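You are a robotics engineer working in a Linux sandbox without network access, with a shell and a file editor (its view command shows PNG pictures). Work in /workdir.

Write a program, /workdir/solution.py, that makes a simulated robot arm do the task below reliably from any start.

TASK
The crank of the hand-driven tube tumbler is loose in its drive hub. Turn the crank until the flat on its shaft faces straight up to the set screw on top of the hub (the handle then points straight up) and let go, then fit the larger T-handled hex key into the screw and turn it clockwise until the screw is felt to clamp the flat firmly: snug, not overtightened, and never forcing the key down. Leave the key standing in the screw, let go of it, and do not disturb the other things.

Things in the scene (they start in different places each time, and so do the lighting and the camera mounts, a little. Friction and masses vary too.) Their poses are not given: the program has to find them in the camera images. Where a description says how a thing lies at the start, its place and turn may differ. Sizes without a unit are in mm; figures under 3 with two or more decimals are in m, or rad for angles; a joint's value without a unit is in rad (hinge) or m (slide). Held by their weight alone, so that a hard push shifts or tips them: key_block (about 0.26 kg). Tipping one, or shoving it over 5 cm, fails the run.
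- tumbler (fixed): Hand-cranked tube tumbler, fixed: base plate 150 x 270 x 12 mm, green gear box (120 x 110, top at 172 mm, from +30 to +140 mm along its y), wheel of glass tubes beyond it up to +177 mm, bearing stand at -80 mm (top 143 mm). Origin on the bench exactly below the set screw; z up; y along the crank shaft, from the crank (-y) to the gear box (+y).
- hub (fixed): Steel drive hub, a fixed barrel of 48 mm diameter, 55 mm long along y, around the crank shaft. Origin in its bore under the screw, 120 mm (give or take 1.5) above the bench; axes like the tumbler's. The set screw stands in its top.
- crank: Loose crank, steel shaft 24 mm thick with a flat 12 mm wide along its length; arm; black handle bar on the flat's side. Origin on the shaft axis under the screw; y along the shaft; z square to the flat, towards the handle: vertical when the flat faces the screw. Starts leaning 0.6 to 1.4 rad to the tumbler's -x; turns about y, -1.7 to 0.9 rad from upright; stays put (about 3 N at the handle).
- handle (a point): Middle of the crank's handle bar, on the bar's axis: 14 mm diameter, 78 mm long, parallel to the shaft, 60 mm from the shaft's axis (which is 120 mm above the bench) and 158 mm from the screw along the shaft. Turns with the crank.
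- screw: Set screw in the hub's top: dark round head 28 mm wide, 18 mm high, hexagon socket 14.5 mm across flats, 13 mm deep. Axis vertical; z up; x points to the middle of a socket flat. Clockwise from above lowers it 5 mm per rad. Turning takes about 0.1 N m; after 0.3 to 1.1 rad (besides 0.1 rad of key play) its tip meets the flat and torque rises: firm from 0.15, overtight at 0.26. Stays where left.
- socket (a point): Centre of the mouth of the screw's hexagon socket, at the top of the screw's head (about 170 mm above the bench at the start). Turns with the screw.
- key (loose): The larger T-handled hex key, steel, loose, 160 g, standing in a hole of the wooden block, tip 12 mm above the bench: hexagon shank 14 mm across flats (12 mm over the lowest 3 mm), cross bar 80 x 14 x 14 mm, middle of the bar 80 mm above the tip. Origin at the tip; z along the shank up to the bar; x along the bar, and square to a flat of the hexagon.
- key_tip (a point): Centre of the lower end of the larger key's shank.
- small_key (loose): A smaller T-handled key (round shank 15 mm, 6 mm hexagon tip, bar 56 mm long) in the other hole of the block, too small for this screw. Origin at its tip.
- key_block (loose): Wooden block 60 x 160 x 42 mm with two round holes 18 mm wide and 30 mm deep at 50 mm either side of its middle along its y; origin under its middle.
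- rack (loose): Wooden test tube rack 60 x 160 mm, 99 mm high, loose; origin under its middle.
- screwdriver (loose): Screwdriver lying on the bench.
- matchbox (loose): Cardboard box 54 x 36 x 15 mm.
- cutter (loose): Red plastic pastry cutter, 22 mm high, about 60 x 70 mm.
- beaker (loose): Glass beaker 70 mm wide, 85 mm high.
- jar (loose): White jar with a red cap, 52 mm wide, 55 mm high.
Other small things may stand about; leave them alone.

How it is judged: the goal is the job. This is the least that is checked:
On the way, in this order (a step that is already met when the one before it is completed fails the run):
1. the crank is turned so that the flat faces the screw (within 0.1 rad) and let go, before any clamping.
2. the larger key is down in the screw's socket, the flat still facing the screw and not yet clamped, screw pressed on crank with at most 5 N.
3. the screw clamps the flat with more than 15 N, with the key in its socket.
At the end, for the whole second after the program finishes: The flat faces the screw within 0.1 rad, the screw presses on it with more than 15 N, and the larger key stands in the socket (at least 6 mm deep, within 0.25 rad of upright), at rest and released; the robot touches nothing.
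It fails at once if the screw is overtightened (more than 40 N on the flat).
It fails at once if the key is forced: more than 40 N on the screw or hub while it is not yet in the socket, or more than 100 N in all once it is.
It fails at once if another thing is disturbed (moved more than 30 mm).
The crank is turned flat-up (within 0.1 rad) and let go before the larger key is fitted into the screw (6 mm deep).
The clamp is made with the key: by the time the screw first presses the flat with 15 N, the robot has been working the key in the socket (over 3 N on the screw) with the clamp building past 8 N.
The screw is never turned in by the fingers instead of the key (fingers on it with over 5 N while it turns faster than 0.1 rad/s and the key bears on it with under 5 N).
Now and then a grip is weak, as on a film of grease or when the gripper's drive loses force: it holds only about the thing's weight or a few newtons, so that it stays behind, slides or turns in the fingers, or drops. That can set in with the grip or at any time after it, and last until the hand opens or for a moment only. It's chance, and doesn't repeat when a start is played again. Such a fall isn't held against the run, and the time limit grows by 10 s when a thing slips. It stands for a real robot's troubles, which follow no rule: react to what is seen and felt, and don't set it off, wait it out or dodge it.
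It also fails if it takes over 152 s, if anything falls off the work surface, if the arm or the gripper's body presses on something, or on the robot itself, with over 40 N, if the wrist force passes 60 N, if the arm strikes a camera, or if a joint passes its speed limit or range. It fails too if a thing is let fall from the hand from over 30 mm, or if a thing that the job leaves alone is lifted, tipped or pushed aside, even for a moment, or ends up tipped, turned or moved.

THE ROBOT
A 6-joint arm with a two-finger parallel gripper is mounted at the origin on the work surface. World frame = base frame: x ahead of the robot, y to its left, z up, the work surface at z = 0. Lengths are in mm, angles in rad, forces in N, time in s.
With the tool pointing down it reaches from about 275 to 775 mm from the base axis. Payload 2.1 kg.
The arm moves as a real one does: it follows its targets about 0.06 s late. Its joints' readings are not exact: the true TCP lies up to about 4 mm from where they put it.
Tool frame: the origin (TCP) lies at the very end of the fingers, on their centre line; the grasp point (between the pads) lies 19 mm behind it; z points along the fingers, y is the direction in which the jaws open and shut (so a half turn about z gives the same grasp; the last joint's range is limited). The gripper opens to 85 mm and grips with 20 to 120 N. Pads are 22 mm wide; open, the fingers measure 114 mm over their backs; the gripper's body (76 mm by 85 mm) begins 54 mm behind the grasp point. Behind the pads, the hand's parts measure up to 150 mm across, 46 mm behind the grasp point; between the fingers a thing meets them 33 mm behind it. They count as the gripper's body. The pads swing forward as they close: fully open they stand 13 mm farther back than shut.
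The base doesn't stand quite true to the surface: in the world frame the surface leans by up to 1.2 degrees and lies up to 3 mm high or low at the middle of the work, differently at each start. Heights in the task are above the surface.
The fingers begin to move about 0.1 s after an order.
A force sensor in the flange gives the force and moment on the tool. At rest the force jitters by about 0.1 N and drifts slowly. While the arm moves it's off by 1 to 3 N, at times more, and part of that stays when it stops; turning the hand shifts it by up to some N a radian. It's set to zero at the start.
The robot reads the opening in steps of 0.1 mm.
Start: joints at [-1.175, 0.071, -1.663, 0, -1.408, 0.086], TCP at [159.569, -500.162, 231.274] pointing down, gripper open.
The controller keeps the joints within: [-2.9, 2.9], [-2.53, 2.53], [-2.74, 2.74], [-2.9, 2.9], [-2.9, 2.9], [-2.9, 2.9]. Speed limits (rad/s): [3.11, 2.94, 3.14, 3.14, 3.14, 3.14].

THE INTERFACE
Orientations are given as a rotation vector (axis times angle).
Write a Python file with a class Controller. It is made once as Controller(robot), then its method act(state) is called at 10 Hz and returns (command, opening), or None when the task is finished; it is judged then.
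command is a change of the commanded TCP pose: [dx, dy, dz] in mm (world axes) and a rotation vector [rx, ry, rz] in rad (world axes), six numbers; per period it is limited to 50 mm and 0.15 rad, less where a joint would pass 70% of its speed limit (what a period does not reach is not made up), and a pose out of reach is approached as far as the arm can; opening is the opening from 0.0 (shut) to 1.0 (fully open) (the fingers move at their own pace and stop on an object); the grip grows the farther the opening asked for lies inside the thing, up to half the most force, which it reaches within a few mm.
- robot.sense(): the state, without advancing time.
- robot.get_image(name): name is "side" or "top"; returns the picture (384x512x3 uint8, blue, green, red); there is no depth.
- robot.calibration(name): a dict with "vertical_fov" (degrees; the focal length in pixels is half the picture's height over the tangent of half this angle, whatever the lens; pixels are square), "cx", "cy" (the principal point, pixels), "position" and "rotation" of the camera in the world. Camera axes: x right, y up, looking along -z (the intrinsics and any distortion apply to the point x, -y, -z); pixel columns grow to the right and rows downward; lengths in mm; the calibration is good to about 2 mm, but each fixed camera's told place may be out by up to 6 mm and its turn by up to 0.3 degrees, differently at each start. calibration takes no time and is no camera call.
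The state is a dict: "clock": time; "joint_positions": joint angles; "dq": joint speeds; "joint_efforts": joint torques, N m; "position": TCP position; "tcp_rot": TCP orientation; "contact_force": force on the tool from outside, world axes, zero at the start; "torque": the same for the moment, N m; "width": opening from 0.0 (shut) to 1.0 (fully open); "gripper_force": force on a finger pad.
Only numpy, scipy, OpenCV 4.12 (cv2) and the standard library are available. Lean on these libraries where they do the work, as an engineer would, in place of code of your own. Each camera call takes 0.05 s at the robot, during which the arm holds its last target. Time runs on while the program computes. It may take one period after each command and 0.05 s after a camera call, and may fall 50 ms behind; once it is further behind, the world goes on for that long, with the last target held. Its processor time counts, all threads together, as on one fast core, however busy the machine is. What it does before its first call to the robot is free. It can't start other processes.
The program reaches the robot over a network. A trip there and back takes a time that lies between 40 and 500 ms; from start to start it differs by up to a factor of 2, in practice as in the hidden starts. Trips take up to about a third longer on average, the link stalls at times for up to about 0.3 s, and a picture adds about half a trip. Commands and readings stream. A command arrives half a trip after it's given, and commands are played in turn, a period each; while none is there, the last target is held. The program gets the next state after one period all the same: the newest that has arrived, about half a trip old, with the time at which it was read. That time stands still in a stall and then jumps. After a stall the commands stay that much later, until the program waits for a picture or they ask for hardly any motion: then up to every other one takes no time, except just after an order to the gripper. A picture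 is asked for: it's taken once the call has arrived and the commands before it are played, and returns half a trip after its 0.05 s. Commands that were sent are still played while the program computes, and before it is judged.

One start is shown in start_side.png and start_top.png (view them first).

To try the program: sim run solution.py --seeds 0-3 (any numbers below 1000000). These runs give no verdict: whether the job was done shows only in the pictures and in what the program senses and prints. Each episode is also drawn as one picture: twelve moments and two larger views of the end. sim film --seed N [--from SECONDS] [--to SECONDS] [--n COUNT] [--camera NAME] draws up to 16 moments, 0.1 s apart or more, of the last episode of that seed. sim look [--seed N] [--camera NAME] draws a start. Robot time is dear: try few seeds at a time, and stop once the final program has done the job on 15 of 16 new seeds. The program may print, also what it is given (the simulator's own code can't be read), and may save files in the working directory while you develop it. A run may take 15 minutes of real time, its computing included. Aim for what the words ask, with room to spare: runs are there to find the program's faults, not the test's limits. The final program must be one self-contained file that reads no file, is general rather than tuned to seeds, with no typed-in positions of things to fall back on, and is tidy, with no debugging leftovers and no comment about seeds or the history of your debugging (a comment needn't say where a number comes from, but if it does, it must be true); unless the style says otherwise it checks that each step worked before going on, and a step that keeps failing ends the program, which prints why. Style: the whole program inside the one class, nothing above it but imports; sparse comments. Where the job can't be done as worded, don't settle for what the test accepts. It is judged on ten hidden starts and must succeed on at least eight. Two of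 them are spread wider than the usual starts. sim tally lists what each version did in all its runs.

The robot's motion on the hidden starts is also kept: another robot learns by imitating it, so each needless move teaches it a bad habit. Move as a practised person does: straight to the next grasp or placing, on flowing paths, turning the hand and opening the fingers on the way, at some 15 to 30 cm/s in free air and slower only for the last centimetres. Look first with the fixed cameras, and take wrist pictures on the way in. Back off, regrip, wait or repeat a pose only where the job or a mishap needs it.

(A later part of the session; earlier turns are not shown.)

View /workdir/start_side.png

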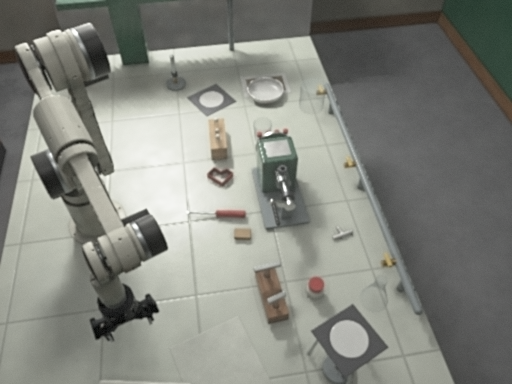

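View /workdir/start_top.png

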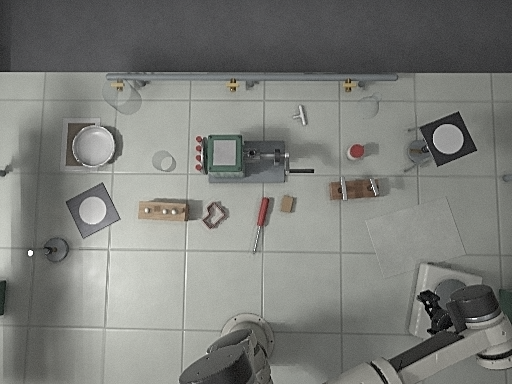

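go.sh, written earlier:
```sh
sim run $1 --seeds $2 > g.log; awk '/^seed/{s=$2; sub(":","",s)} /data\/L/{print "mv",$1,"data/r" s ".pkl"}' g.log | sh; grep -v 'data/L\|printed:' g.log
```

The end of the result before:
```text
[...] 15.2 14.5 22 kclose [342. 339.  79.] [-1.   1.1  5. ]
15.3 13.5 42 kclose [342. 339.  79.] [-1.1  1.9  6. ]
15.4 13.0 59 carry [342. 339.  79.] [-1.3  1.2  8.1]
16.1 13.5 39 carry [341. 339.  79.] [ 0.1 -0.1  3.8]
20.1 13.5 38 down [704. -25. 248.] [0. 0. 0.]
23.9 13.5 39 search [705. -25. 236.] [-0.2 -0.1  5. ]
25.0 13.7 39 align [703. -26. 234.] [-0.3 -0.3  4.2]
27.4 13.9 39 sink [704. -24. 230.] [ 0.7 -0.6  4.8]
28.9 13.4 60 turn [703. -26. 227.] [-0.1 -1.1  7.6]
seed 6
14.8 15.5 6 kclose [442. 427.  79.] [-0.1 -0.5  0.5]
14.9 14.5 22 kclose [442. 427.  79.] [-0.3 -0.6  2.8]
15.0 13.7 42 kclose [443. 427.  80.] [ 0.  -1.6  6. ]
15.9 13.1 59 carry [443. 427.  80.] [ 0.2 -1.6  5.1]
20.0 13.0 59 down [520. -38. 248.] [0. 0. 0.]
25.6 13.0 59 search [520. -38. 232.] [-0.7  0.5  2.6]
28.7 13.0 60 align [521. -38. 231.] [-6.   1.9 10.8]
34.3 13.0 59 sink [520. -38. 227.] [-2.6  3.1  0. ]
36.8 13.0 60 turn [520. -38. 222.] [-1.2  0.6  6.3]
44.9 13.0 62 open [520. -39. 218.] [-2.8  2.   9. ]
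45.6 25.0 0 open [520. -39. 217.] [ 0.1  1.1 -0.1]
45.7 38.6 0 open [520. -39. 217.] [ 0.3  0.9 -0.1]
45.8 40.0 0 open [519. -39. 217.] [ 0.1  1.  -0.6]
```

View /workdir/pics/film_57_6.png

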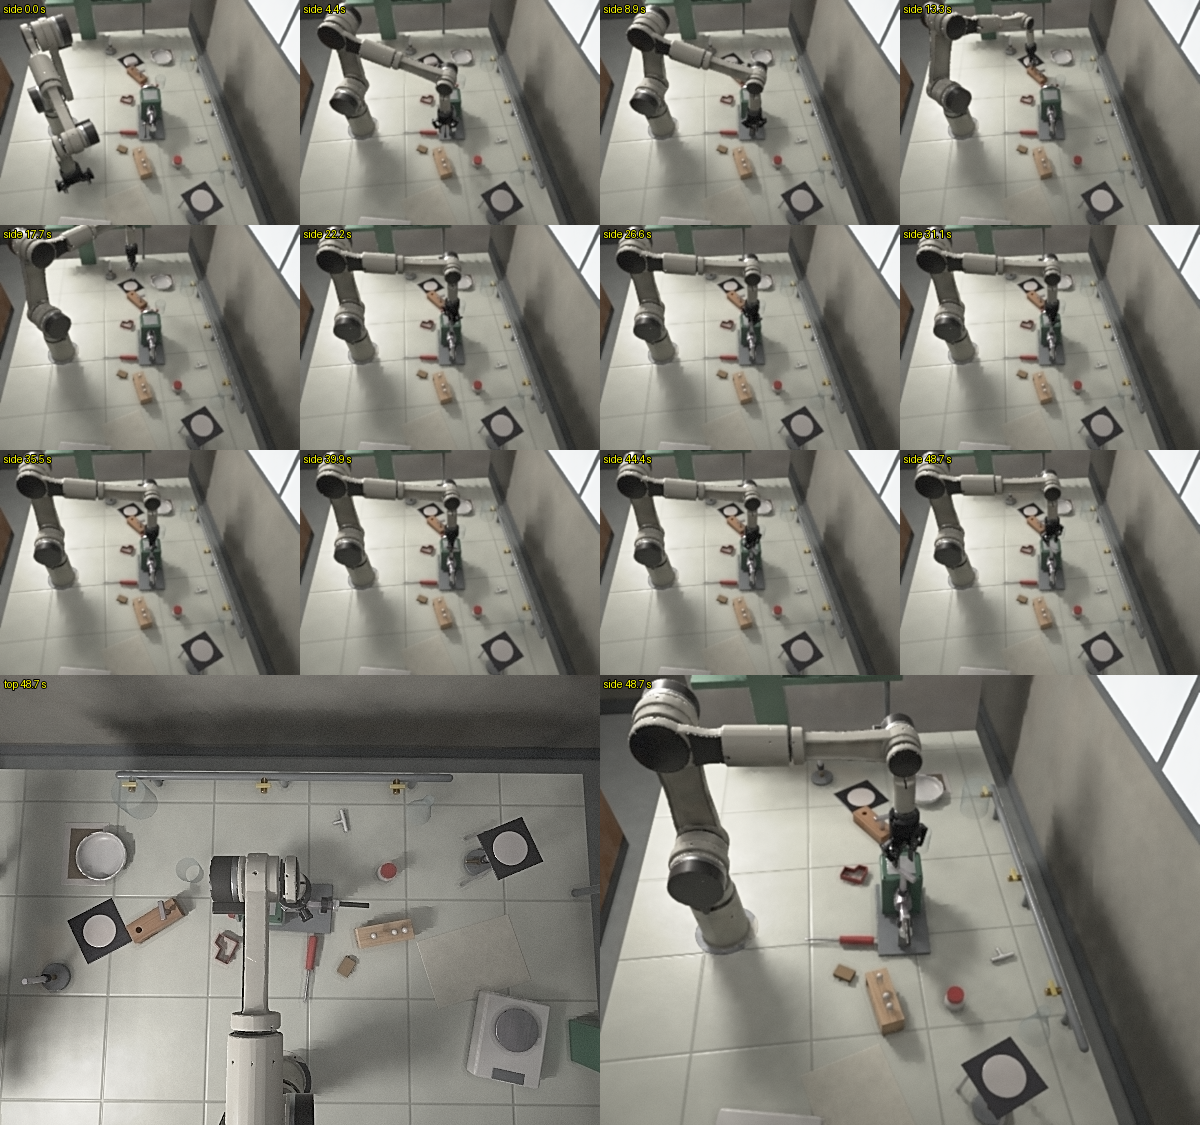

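```bash
cd /workdir; python3 - <<'E'
from util import *
for i in(4,5,6,7):
    log=[l for l in L(i)[0] if l['tag']=='kclose'];y=log[0]['yaw'];j=np.array([-np.sin(y),np.cos(y)])
    print(' '.join('%.0f:%.2f'%(l['width']*85,np.array([-l['torque'][1],l['torque'][0]])@j/.2) for l in log[12:28]))
s=open('ctl.py').read()
def rep(a,b):
    global s
    assert s.count(a)==1,(a,s.count(a));s=s.replace(a,b)
rep("- [0, 0, 16]","- [0, 0, 18]")
rep('''            yield self.step(grip(lean - (lean + 0.012 * np.sign(lean)) * self.ease(t)))
''','''            angle = lean - (lean + 0.01 * np.sign(lean)) * self.ease(t)
            rolled = 5 * max(min(abs(lean), 1.1) - max(abs(angle), 0.15), 0)  # the handle rolls along the pads
            yield self.step(grip(angle) + [0, 0, rolled])
''')
rep("self.pinch < 30 or","self.pinch < self.FIRM or")
rep("self.pinch > 45, 14","self.pinch > self.FIRM + 3, 12")
rep("    LEAD = 5 ","    FIRM = 50           # least pad force of a sound grip\n    LEAD = 5 ")
rep("4 + 2 * np.sqrt","2 + 2 * np.sqrt")
rep("        speed = np.minimum(280, 35 + 4 * np.minimum(s, s[-1] - s))","        speed = np.clip(35 + 4 * np.minimum(s - gently, s[-1] - s), 35, 280)")
rep("yaw=None, tilt=0.0)","yaw=None, tilt=0.0, gently=0)")
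rep("self.holding = self.regripped = False","self.holding = False\n        self.slip_yaw = np.inf")
rep(" and not self.regripped"," and self.slip_yaw == np.inf")
rep('''            allowed = self.hand_yaw - (running + 0.13 - torques[-1]) / 1.25
            turn = np.clip(self.yaw - allowed, 0, 0.02)
            self.yaw -= turn
            yield self.orbit(0, 3 + 10''','''            ahead = min((running + 0.135 - torques[-1]) / 1.25, 0.035 if self.hand_yaw > self.slip_yaw - 0.1 else 0.11)
            self.yaw = np.clip(self.hand_yaw - ahead, self.yaw - 0.02, self.yaw)
            yield self.orbit(0, 2 + 10''')
rep("running + 0.11:","running + 0.115:")
rep('''        self.key_in = "block"
        self.key_grip = self.target
''','''        self.key_in, self.key_grip, self.hole_depth = "stand", self.target, 30
''')
rep('''== "block":''','''== "stand":''')
rep("self.arch(hover, 300), self.LIFT_YAW, self.TILT)","self.arch(hover, 300 if self.target[2] < 200 else 275), self.LIFT_YAW, self.TILT,\n                               gently=0.7 * self.hole_depth)")
rep('''        while self.force[2] < 2.5:
            if self.at[2] < self.mouth[2] - 28:
                raise RuntimeError("the key does not meet the screw")
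            yield self.step([*self.target[:2], self.press(24)])
''','''        yield from self.touch_down(self.mouth[2])
''')
a=s.index("    def recover");b=s.index("    # The hand")
s=s[:a]+'''    def touch_down(self, level, force=2.5):
        while self.force[2] < force:
            if self.at[2] < level - 25:
                raise RuntimeError("the key's tip meets nothing")
            yield self.step([*self.target[:2], self.press(26)])

    def recover(self):
        """Brings the key to rest where it stands by itself, opens the hand and grips afresh."""
        self.tag='recover'
        self.holding = False
        if self.key_in in ("mouth", "socket"):
            if self.key_in == "socket":
                self.slip_yaw, self.yaw = self.yaw, self.hand_yaw + 0.02
            for _ in range(6):
                self.tilt = max(self.tilt - 0.01, 0)
                yield self.step([*self.middle, self.target[2]])
            yield from self.release(24)
            self.key_in = "air" if self.key_in == "mouth" else "socket"
        elif self.target[2] - self.key_grip[2] < self.hole_depth - 3:
            yield from self.travel([self.key_grip])
            yield from self.release(24)
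            self.key_in = "stand"
        else:
            yield from self.set_down()
        yield from self.shut()
        yield from self.confirm_grip()

    def set_down(self):
        stands = [self.place(xy, z + self.TIP) for xy, z in ((self.block_xy, 42), (self.lid_xy, 172))]
        stand = min(stands, key=lambda p: np.linalg.norm(p[:2] - self.target[:2]))
        above = stand + [0, 0, 22]
        yield from self.travel(self.arch(above, max(self.target[2], above[2] + 12)))
        yield from self.arrive()
        if self.width < 9:
            raise RuntimeError("the key was lost")
        while self.force[2] < 1.5 and self.at[2] > stand[2] - 8:
            yield self.step([*stand[:2], self.press(26)])
        yield from self.until(lambda: False, 2)
        self.gap = 24
        yield from self.travel([stand])
        self.key_in, self.key_grip, self.hole_depth = "stand", stand, 0

'''+s[b:]
rep('''    def shut(self):
        while self.gap > 6:
            self.gap = max(self.gap - 3, 6)
            yield self.step()
''','''    def shut(self):
        while self.gap > 6:
            self.gap = max(self.gap - 3, 6)
            yield self.step()
        yield from self.until(lambda: False, 4)
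''')
open('ctl.py','w').write(s)
s=open('vis.py').read()
rep("p[:2] + hole, seen + hole, p[3 + k]))","p[:2], p[:2] + hole, seen + hole, p[3 + k]))")
rep("self.key_xy, key_side, self.key_yaw =","self.block_xy, self.key_xy, key_side, self.key_yaw =")
rep("        self.screw_xy = plate","        self.lid_xy = plate + self.rot(self.heading) @ [0, -20]\n        self.screw_xy = plate")
rep("        turn = Rotation.from_rotvec(cal","        self.sense(self.robot.sense())\n        turn = Rotation.from_rotvec(cal")
open('vis.py','w').write(s)
E
python3 mk.py; sh go.sh dev.py 8-19 | grep -v drawn
```

```text
31:0.04 30:0.03 28:0.03 27:0.01 26:0.01 24:-0.00 23:0.03 22:0.02 21:0.01 19:0.05 18:0.41 17:0.42 15:1.43 15:2.08 14:3.22
31:0.03 30:0.08 28:0.03 27:0.03 26:0.05 24:0.06 23:0.04 22:0.04 21:0.08 19:0.06 18:0.13 17:0.73 15:1.56 15:2.97 14:4.31 14:-0.02
32:-0.02 31:-0.01 30:-0.05 28:-0.02 27:-0.04 26:-0.02 24:-0.01 23:-0.02 22:0.00 21:-0.00 19:-0.05 18:-0.02 17:-0.05 15:-0.62 15:-1.37 14:-2.16
32:-0.03 30:-0.01 29:-0.02 27:-0.02 26:-0.02 25:0.02 23:-0.02 22:0.00 21:-0.01 20:-0.00 18:0.00 17:0.03 16:0.16 15:-0.07 14:-0.04
seed 8: ran (61.06 s, 0.3 s of it while the program computed)
  peaks : {'wrist_N': 20.74, 'joint_speed': 0.45}
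    felt -1.31 [0.99 0.11] z 137 w 16.7 push -1.42 [-1. -1.]
    felt -0.11 [0.34 0.94] z 98 w 15.4 push 0.14 [-1. -1.]
    lean after -0.009999999999999232
    weak at grip
    The key slipped; gripping it again.
    carry air 18.8917 14.726697892271662 13.896111957728863
    touch [ 0.1 -0.1 -1.4]
    r 6.0 mouth [0.6 5.4] -1.7
    turned 0.50
    seat [  2.4   3.4 -14.8] depth 13.4
    Screw snug at 0.21 N m.
    run 0.110 E 0.252 turn 0.92
seed 9: ran (43.58 s, 0.31 s of it while the program computed)
  peaks : {'wrist_N': 32.37, 'joint_speed': 0.46}
    felt 0.57 [1.  0.1] z 136 w 14.7 push 2.72 [6.5 4. ]
    felt 1.39 [-0.58  0.82] z 98 w 18.7 push 1.27 [6.5 4. ]
    lean after -0.02999999999999925
    touch [ 0.2 -0.1 -1.9]
    r 2.8 mouth [-1.5 -0.2] -2.2
    turned 0.48
    seat [ -2.9  -0.  -14.8] depth 12.9
    Screw snug at 0.21 N m.
    run 0.111 E 0.241 turn 1.20
seed 10: ran (42.29 s, 0.32 s of it while the program computed)
  peaks : {'wrist_N': 18.23, 'joint_speed': 0.41}
    felt -1.14 [ 0.99 -0.15] z 149 w 15.6 push -3.59 [-1.  2.]
    felt -0.18 [-0.42  0.91] z 98 w 15.7 push -1.20 [-1.  2.]
    lean after -0.009999999999999232
    touch [ 0.2  0.  -1.2]
    r 1.4 mouth [-0.6  0.8] -2.1
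    turned 0.77
    seat [ -2.   2. -14.] depth 12.7
    Screw snug at 0.21 N m.
    run 0.103 E 0.249 turn 1.07
seed 11: ran (35.1 s, 0.32 s of it while the program computed)
  peaks : {'wrist_N': 19.04, 'joint_speed': 0.53}
    felt -2.19 [ 1.   -0.01] z 153 w 18.0 push -2.71 [-7.5 -1. ]
    felt 0.05 [0.62 0.79] z 98 w 15.4 push 0.06 [-7.5 -1. ]
    lean after 7.771561172376096e-16
    touch [ 0.2 -0.2  2.2]
    r 1.5 mouth [-0.4 -0.9] -2.2
    turned 0.62
    seat [ -1.1  -1.3 -10.2] depth 12.3
    Screw snug at 0.20 N m.
    run 0.111 E 0.230 turn 0.68
seed 12: ran (40.06 s, 0.31 s of it while the program computed)
  peaks : {'wrist_N': 19.63, 'joint_speed': 0.36}
    felt 0.95 [0.99 0.15] z 152 w 14.1 push 2.35 [1. 5.]
    felt -0.07 [-0.23  0.97] z 98 w 15.4 push 0.18 [1. 5.]
    lean after -0.009999999999999232
    touch [ 0.3 -0.1  4.6]
    r 2.3 mouth [0.1 1.4] -1.8
    turned 0.40
    seat [-0.1  1.9 -3.6] depth 8.2
    Screw snug at 0.22 N m.
    run 0.117 E 0.247 turn 1.28
seed 13: ran (47.03 s, 0.35 s of it while the program computed)
  peaks : {'wrist_N': 16.48, 'joint_speed': 0.28}
    felt -0.84 [ 0.99 -0.11] z 168 w 14.4 push -5.10 [3. 3.]
    felt 0.16 [-0.32  0.95] z 98 w 16.0 push 1.04 [3. 3.]
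    lean after -0.01999999999999924
    touch [ 0.1 -0.  -5.5]
    r 2.4 mouth [0.7 1.1] -2.0
    turned 0.72
    seat [  2.3  -0.6 -18.6] depth 13.1
    Screw snug at 0.17 N m.
    run 0.088 E 0.214 turn 0.99
seed 14: ran (44.08 s, 0.32 s of it while the program computed)
  peaks : {'wrist_N': 21.16, 'joint_speed': 0.51}
    felt -2.04 [0.99 0.15] z 151 w 18.0 push -1.08 [-3.5  3.5]
    felt -0.05 [0.3  0.96] z 98 w 15.4 push -0.28 [-3.5  3.5]
    lean after -0.02999999999999925
    touch [0.2 0.  3.2]
    r 4.2 mouth [-1.9 -3. ] -2.0
    turned 0.46
    seat [-1.3 -1.9 -9.6] depth 12.8
    Screw snug at 0.18 N m.
    run 0.105 E 0.228 turn 1.12
seed 15: ran (37.47 s, 0.33 s of it while the program computed)
  peaks : {'wrist_N': 16.98, 'joint_speed': 0.35}
    felt -2.11 [ 0.98 -0.18] z 149 w 18.1 push -2.23 [-2.  3.]
    felt -0.15 [-0.31  0.95] z 98 w 15.5 push 0.13 [-2.  3.]
    lean after -0.01999999999999924
    touch [ 0.2 -0.2 -1.4]
    r 1.5 mouth [-0.5 -0.6] -2.3
    caught
    turned 0.14
    seat [ -1.5  -1.3 -14.8] depth 13.4
    Screw snug at 0.19 N m.
    run 0.118 E 0.237 turn 0.68
seed 16: ran (41.46 s, 0.34 s of it while the program computed)
  peaks : {'wrist_N': 13.8, 'joint_speed': 0.26}
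    felt -1.96 [ 1.   -0.06] z 132 w 16.9 push -4.43 [-4.  -3.5]
    felt 0.11 [-0.44  0.9 ] z 98 w 15.6 push 0.83 [-4.  -3.5]
    lean after -0.01999999999999924
    touch [ 0.1 -0.   1.2]
    r 2.7 mouth [-0.9  1.3] -1.9
    turned 0.64
    seat [-0.7  2.3 -7.9] depth 9.1
    Screw snug at 0.20 N m.
    run 0.085 E 0.229 turn 1.24
seed 17: ran (39.04 s, 0.37 s of it while the program computed)
  peaks : {'wrist_N': 18.28, 'joint_speed': 0.34}
    felt -1.18 [ 1.   -0.06] z 161 w 14.1 push -4.32 [-7.5  6.5]
    felt -0.09 [-0.2   0.98] z 98 w 15.5 push -0.54 [-7.5  6.5]
    lean after -0.009999999999999232
    touch [ 0.1 -0.  -3.8]
    r 1.3 mouth [0.  0.9] -1.7
    turned 0.72
    seat [  0.7  -0.  -16.6] depth 12.9
    Screw snug at 0.18 N m.
    run 0.093 E 0.220 turn 0.87
seed 18: ran (43.99 s, 0.33 s of it while the program computed)
  peaks : {'wrist_N': 21.07, 'joint_speed': 0.32}
    felt -0.44 [ 0.98 -0.17] z 153 w 14.1 push -2.88 [2.5 3.5]
    felt 0.05 [-0.45  0.89] z 98 w 15.4 push 0.13 [2.5 3.5]
    lean after -0.01999999999999924
    touch [ 0.1 -0.   2.5]
    r 2.3 mouth [-1.4 -0.5] -2.1
    turned 0.70
    seat [ -2.3  -0.3 -10.4] depth 12.9
    Screw snug at 0.19 N m.
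    run 0.104 E 0.232 turn 1.13
seed 19: ran (45.7 s, 0.37 s of it while the program computed)
  peaks : {'wrist_N': 16.32, 'joint_speed': 0.46}
    felt -2.17 [ 1.   -0.07] z 152 w 16.7 push -4.12 [4.  4.5]
    felt 0.00 [0.19 0.98] z 98 w 15.4 push -0.19 [4.  4.5]
    lean after -0.009999999999999232
    touch [ 0.1 -0.  -3.2]
    r 3.4 mouth [-1.7 -3.4] -1.8
    turned 0.62
    seat [ -1.5  -2.5 -16. ] depth 12.8
    Screw snug at 0.18 N m.
    run 0.111 E 0.238 turn 0.76
12 run
```

```bash
cd /workdir; cat > sm.py <<'E'
import sys
from util import *
for s in range(int(sys.argv[1]),int(sys.argv[2])+1):
    log,_,v=L(s);T={}
    for l in log:T.setdefault(l['tag'],[]).append(l)
    print(s,' '.join('%s %.1fs/%.0fN'%(t,len(a)/10,max(np.linalg.norm(l['contact_force']) for l in a)) for t,a in T.items() if t not in('go','rel','open','carry')),end='')
    if 'open' in T:
        a=[l for l in T['open'] if l['gripper_force']>50];M=np.array([l['torque'][2] for l in a]);F=np.array([l['contact_force'][2] for l in a])
        t=T['turn'];e=[l for l in t if l['torque'][2]+.005*l['contact_force'][2]>.08 and l['torque'][2]>.04][0];y=lambda l:np.arctan2(l['raw'][2],l['raw'][1])
        print(' | Mz %.3f E %.3f depth %.1f alignMz %.2f'%(M.max(),(M+.005*F).max(),v['touch_level']-a[-1]['position'][2]-5*(y(e)-y(a[-1])),max(l['torque'][2] for l in T['align']+T['sink'][:8])),end='')
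    print()
E
python3 sm.py 8 19; python3 gl.py 8;python3 pl.py 12 search align sink turn open; python3 pl.py 15 search align sink; python3 pl.py 9 close crank rel kclose
```

View /workdir/pics/p12.png

View /workdir/pics/p15.png

View /workdir/pics/p9.png

```text
8 close 2.6s/7N crank 2.1s/20N kclose 5.3s/8N recover 1.4s/10N down 2.9s/1N search 14.5s/19N align 5.5s/17N sink 3.5s/15N turn 6.3s/21N | Mz 0.216 E 0.274 depth 13.1 alignMz 0.03
9 close 2.5s/3N crank 2.2s/32N kclose 2.7s/6N down 3.5s/1N search 2.8s/16N align 3.8s/12N sink 2.6s/5N turn 7.0s/19N | Mz 0.222 E 0.253 depth 11.9 alignMz 0.02
10 close 2.5s/10N crank 1.9s/9N kclose 2.7s/10N down 2.6s/2N search 0.4s/14N align 6.3s/12N sink 2.5s/6N turn 7.1s/18N | Mz 0.227 E 0.264 depth 12.4 alignMz 0.02
11 close 2.4s/10N crank 1.8s/16N kclose 2.7s/8N down 1.7s/1N search 0.5s/10N align 4.5s/13N sink 2.1s/6N turn 4.0s/21N | Mz 0.214 E 0.243 depth 11.9 alignMz 0.03
12 close 2.5s/1N crank 1.9s/18N kclose 2.7s/10N down 1.4s/2N search 1.7s/15N align 3.7s/12N sink 1.7s/6N turn 8.2s/7N | Mz 0.224 E 0.254 depth 11.4 alignMz 0.03
13 close 2.4s/3N crank 1.5s/11N kclose 2.7s/9N down 3.9s/2N search 1.9s/13N align 9.2s/17N sink 2.9s/5N turn 6.4s/16N | Mz 0.169 E 0.214 depth 12.9 alignMz 0.02
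14 close 2.5s/9N crank 1.9s/15N kclose 2.7s/6N down 1.5s/2N search 6.9s/18N align 3.4s/14N sink 2.8s/6N turn 6.9s/22N | Mz 0.192 E 0.242 depth 12.4 alignMz 0.02
15 close 2.5s/13N crank 1.9s/18N kclose 2.7s/7N down 2.8s/1N search 0.5s/10N align 2.8s/8N sink 3.1s/8N turn 4.7s/18N | Mz 0.207 E 0.258 depth 13.2 alignMz 0.09
16 close 2.4s/9N crank 2.2s/14N kclose 2.7s/10N down 2.2s/1N search 2.6s/15N align 4.7s/12N sink 1.5s/8N turn 6.9s/9N | Mz 0.196 E 0.229 depth 11.1 alignMz 0.01
17 close 2.4s/2N crank 1.7s/9N kclose 2.7s/7N down 3.1s/2N search 0.3s/7N align 5.5s/11N sink 2.7s/6N turn 4.9s/19N | Mz 0.190 E 0.243 depth 12.5 alignMz 0.03
18 close 2.7s/3N crank 1.8s/19N kclose 2.7s/4N down 2.2s/1N search 1.8s/16N align 5.3s/12N sink 3.2s/6N turn 7.4s/22N | Mz 0.225 E 0.267 depth 12.4 alignMz 0.04
19 close 2.6s/9N crank 1.9s/15N kclose 2.7s/4N down 3.3s/1N search 4.4s/19N align 5.2s/13N sink 2.5s/6N turn 5.9s/17N | Mz 0.203 E 0.255 depth 12.5 alignMz 0.02
seed 8
15.3 14.4 19 kclose [455. 388.  77.] [0.1 0.5 3.7]
15.4 13.4 37 kclose [455. 388.  77.] [-0.5  0.4  6.3]
15.5 12.9 59 kclose [455. 388.  77.] [ 0.1  0.5 -0.7]
16.3 15.4 5 kclose [455. 388.  77.] [ 0.   0.6 -0.2]
18.0 25.8 0 kclose [455. 388.  77.] [ 0.1  0.4 -0.1]
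18.3 23.0 0 kclose [455. 388.  77.] [ 0.2  0.7 -0. ]
18.4 20.0 0 kclose [455. 388.  77.] [ 0.1  0.4 -0.2]
18.5 17.0 0 kclose [455. 388.  77.] [ 0.   0.2 -0.1]
18.6 14.4 19 kclose [455. 388.  77.] [0.  1.  4.2]
18.7 12.9 60 kclose [455. 388.  77.] [-0.1  0.5  4.9]
18.8 12.9 60 carry [455. 388.  77.] [-0.2 -0.2  3.8]
18.9 14.7 14 recover [455. 388.  77.] [-0.1  1.  -1. ]
19.6 23.9 0 recover [455. 388.  77.] [-0.2  0.7 -0.1]
19.9 21.0 0 recover [455. 388.  77.] [-0.7  0.8  0.2]
20.0 18.0 0 recover [455. 388.  77.] [-0.6  0.9  0.1]
20.1 15.2 8 recover [455. 388.  77.] [-0.4  0.5  1.7]
20.2 13.1 51 recover [455. 388.  77.] [-0.5 -0.7  9.9]
20.3 12.9 61 carry [455. 388.  77.] [-0.6 -0.3 11.5]
24.7 12.9 59 down [622. -40. 245.] [0. 0. 0.]
27.6 12.9 59 search [623. -41. 235.] [-0.2  0.   2.9]
42.1 12.9 59 align [622. -35. 233.] [ 2.2 -0.3  0.1]
47.6 12.9 59 sink [625. -37. 229.] [-1.3  1.9  1. ]
51.1 12.9 60 turn [625. -37. 221.] [-1.3  1.1  9.1]
57.4 12.9 61 open [624. -40. 218.] [-3.3 -2.2  9.2]
58.0 16.4 0 open [625. -40. 218.] [ 0.3 -0.1  0.5]
58.1 31.1 0 open [624. -40. 217.] [ 0.4 -0.4  0.4]
58.2 40.0 0 open [624. -40. 217.] [ 0.5 -0.4  0.4]
```

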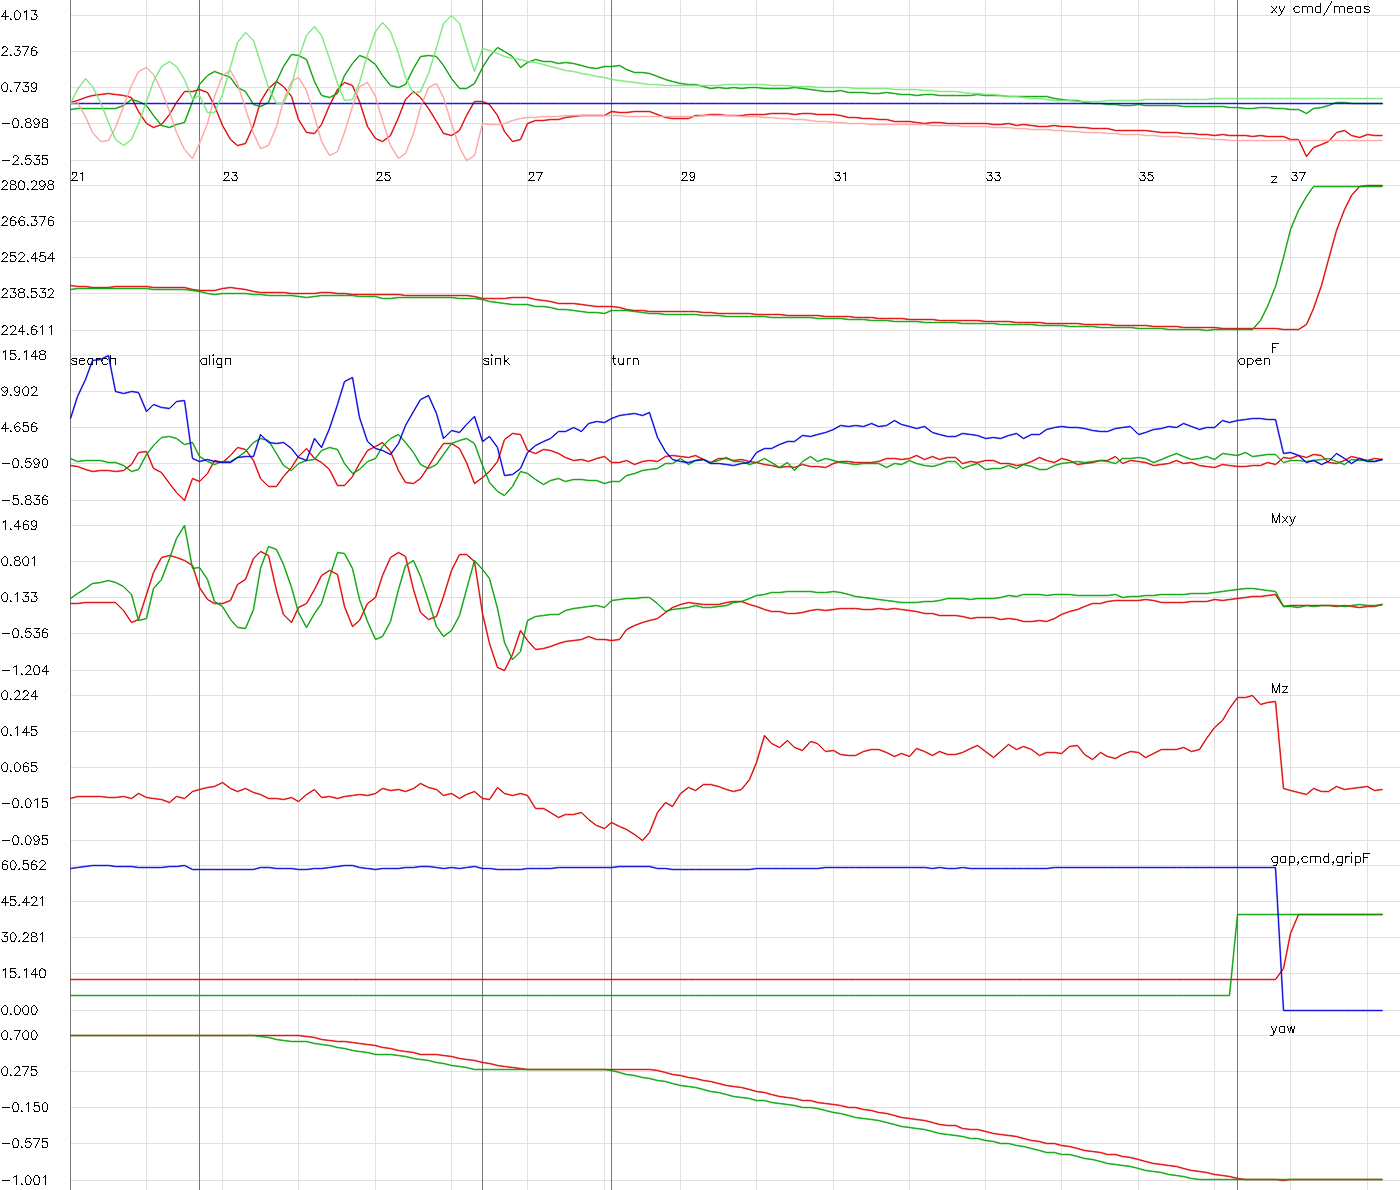

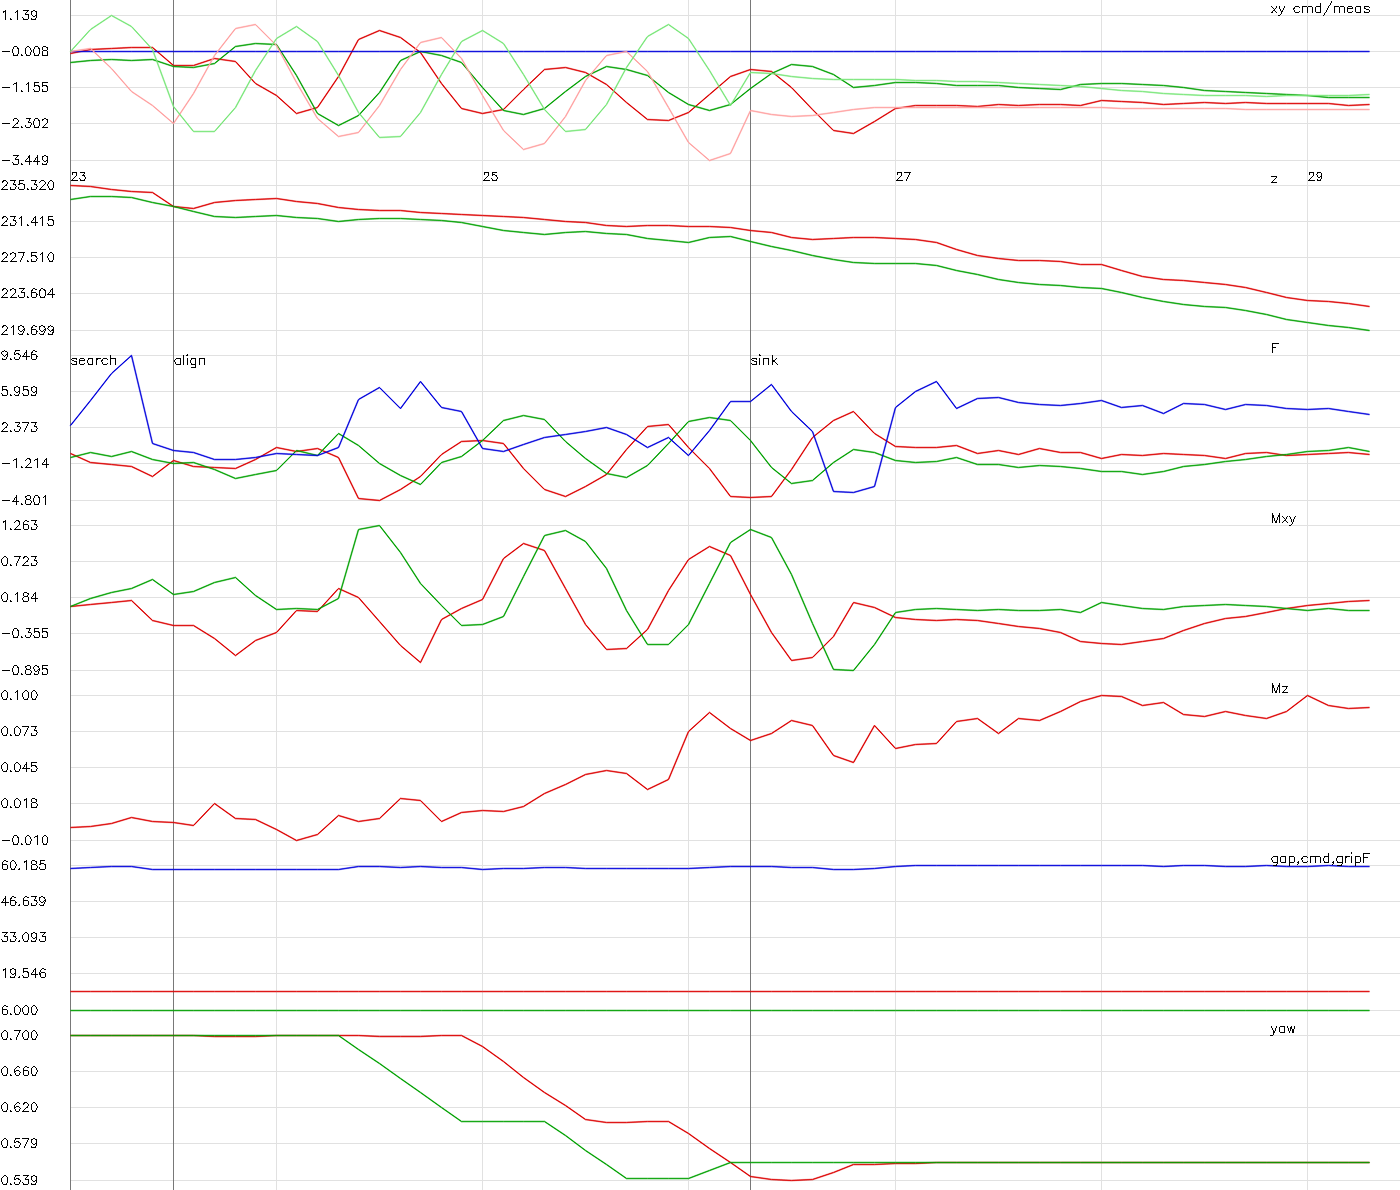

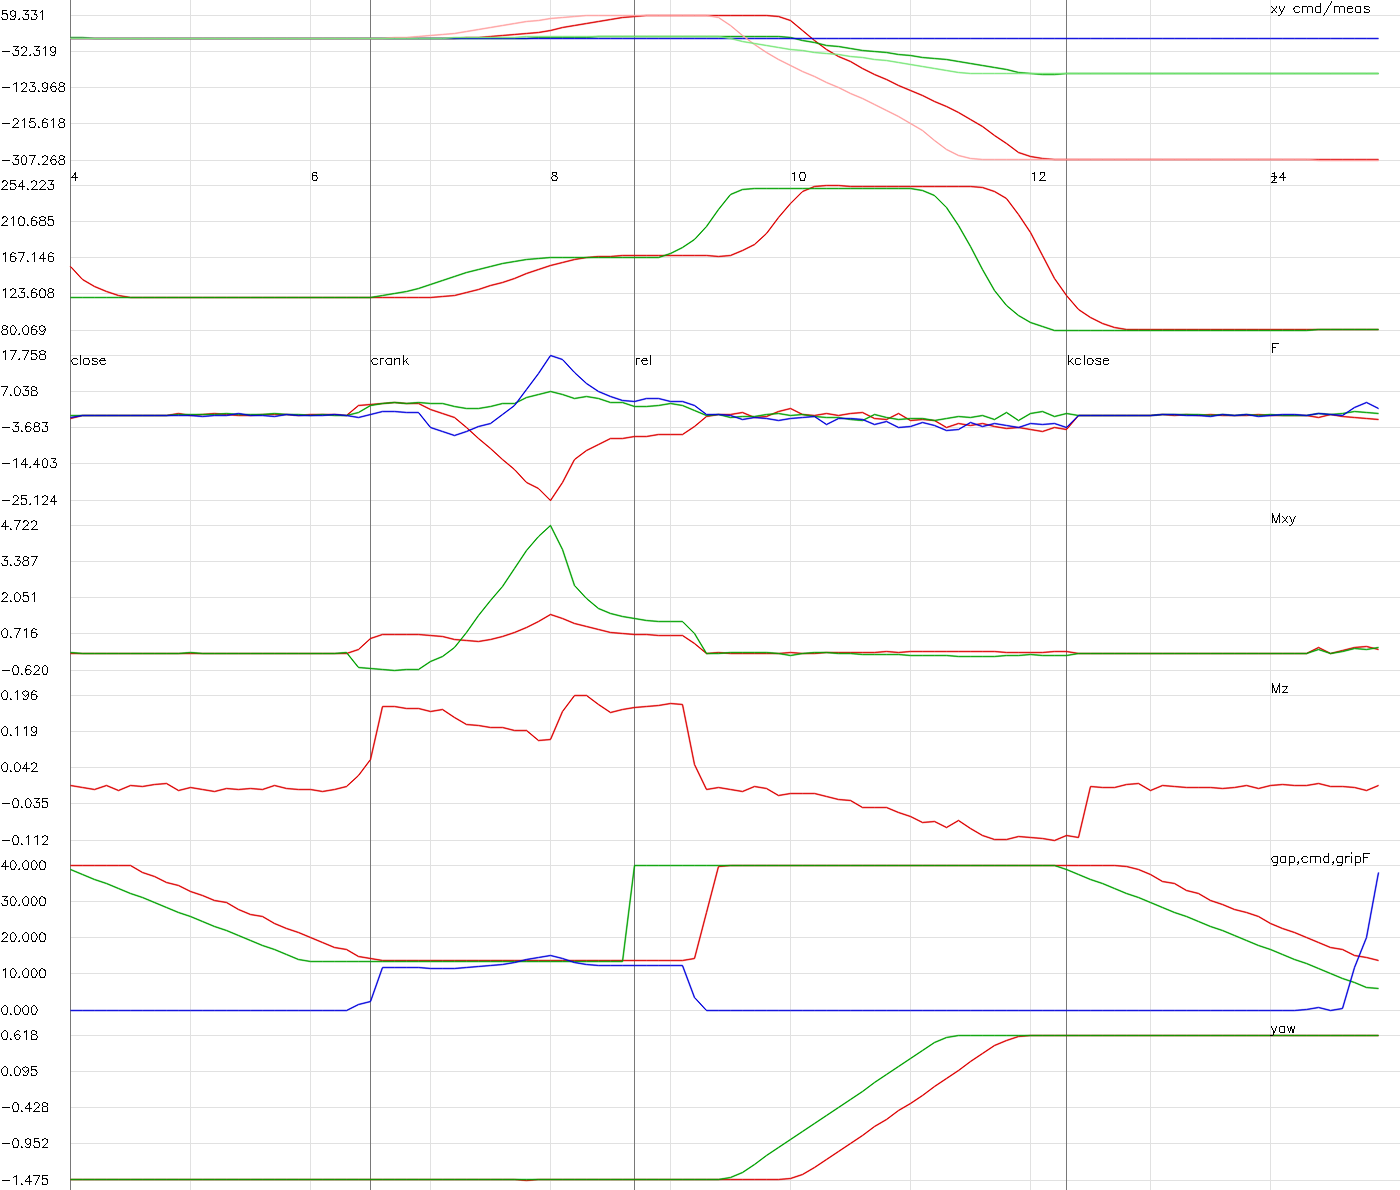

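```bash
cd /workdir; python3 pl.py 8 align sink turn open; python3 pl.py 13 search align sink
```

View /workdir/pics/p8.png

View /workdir/pics/p13.png

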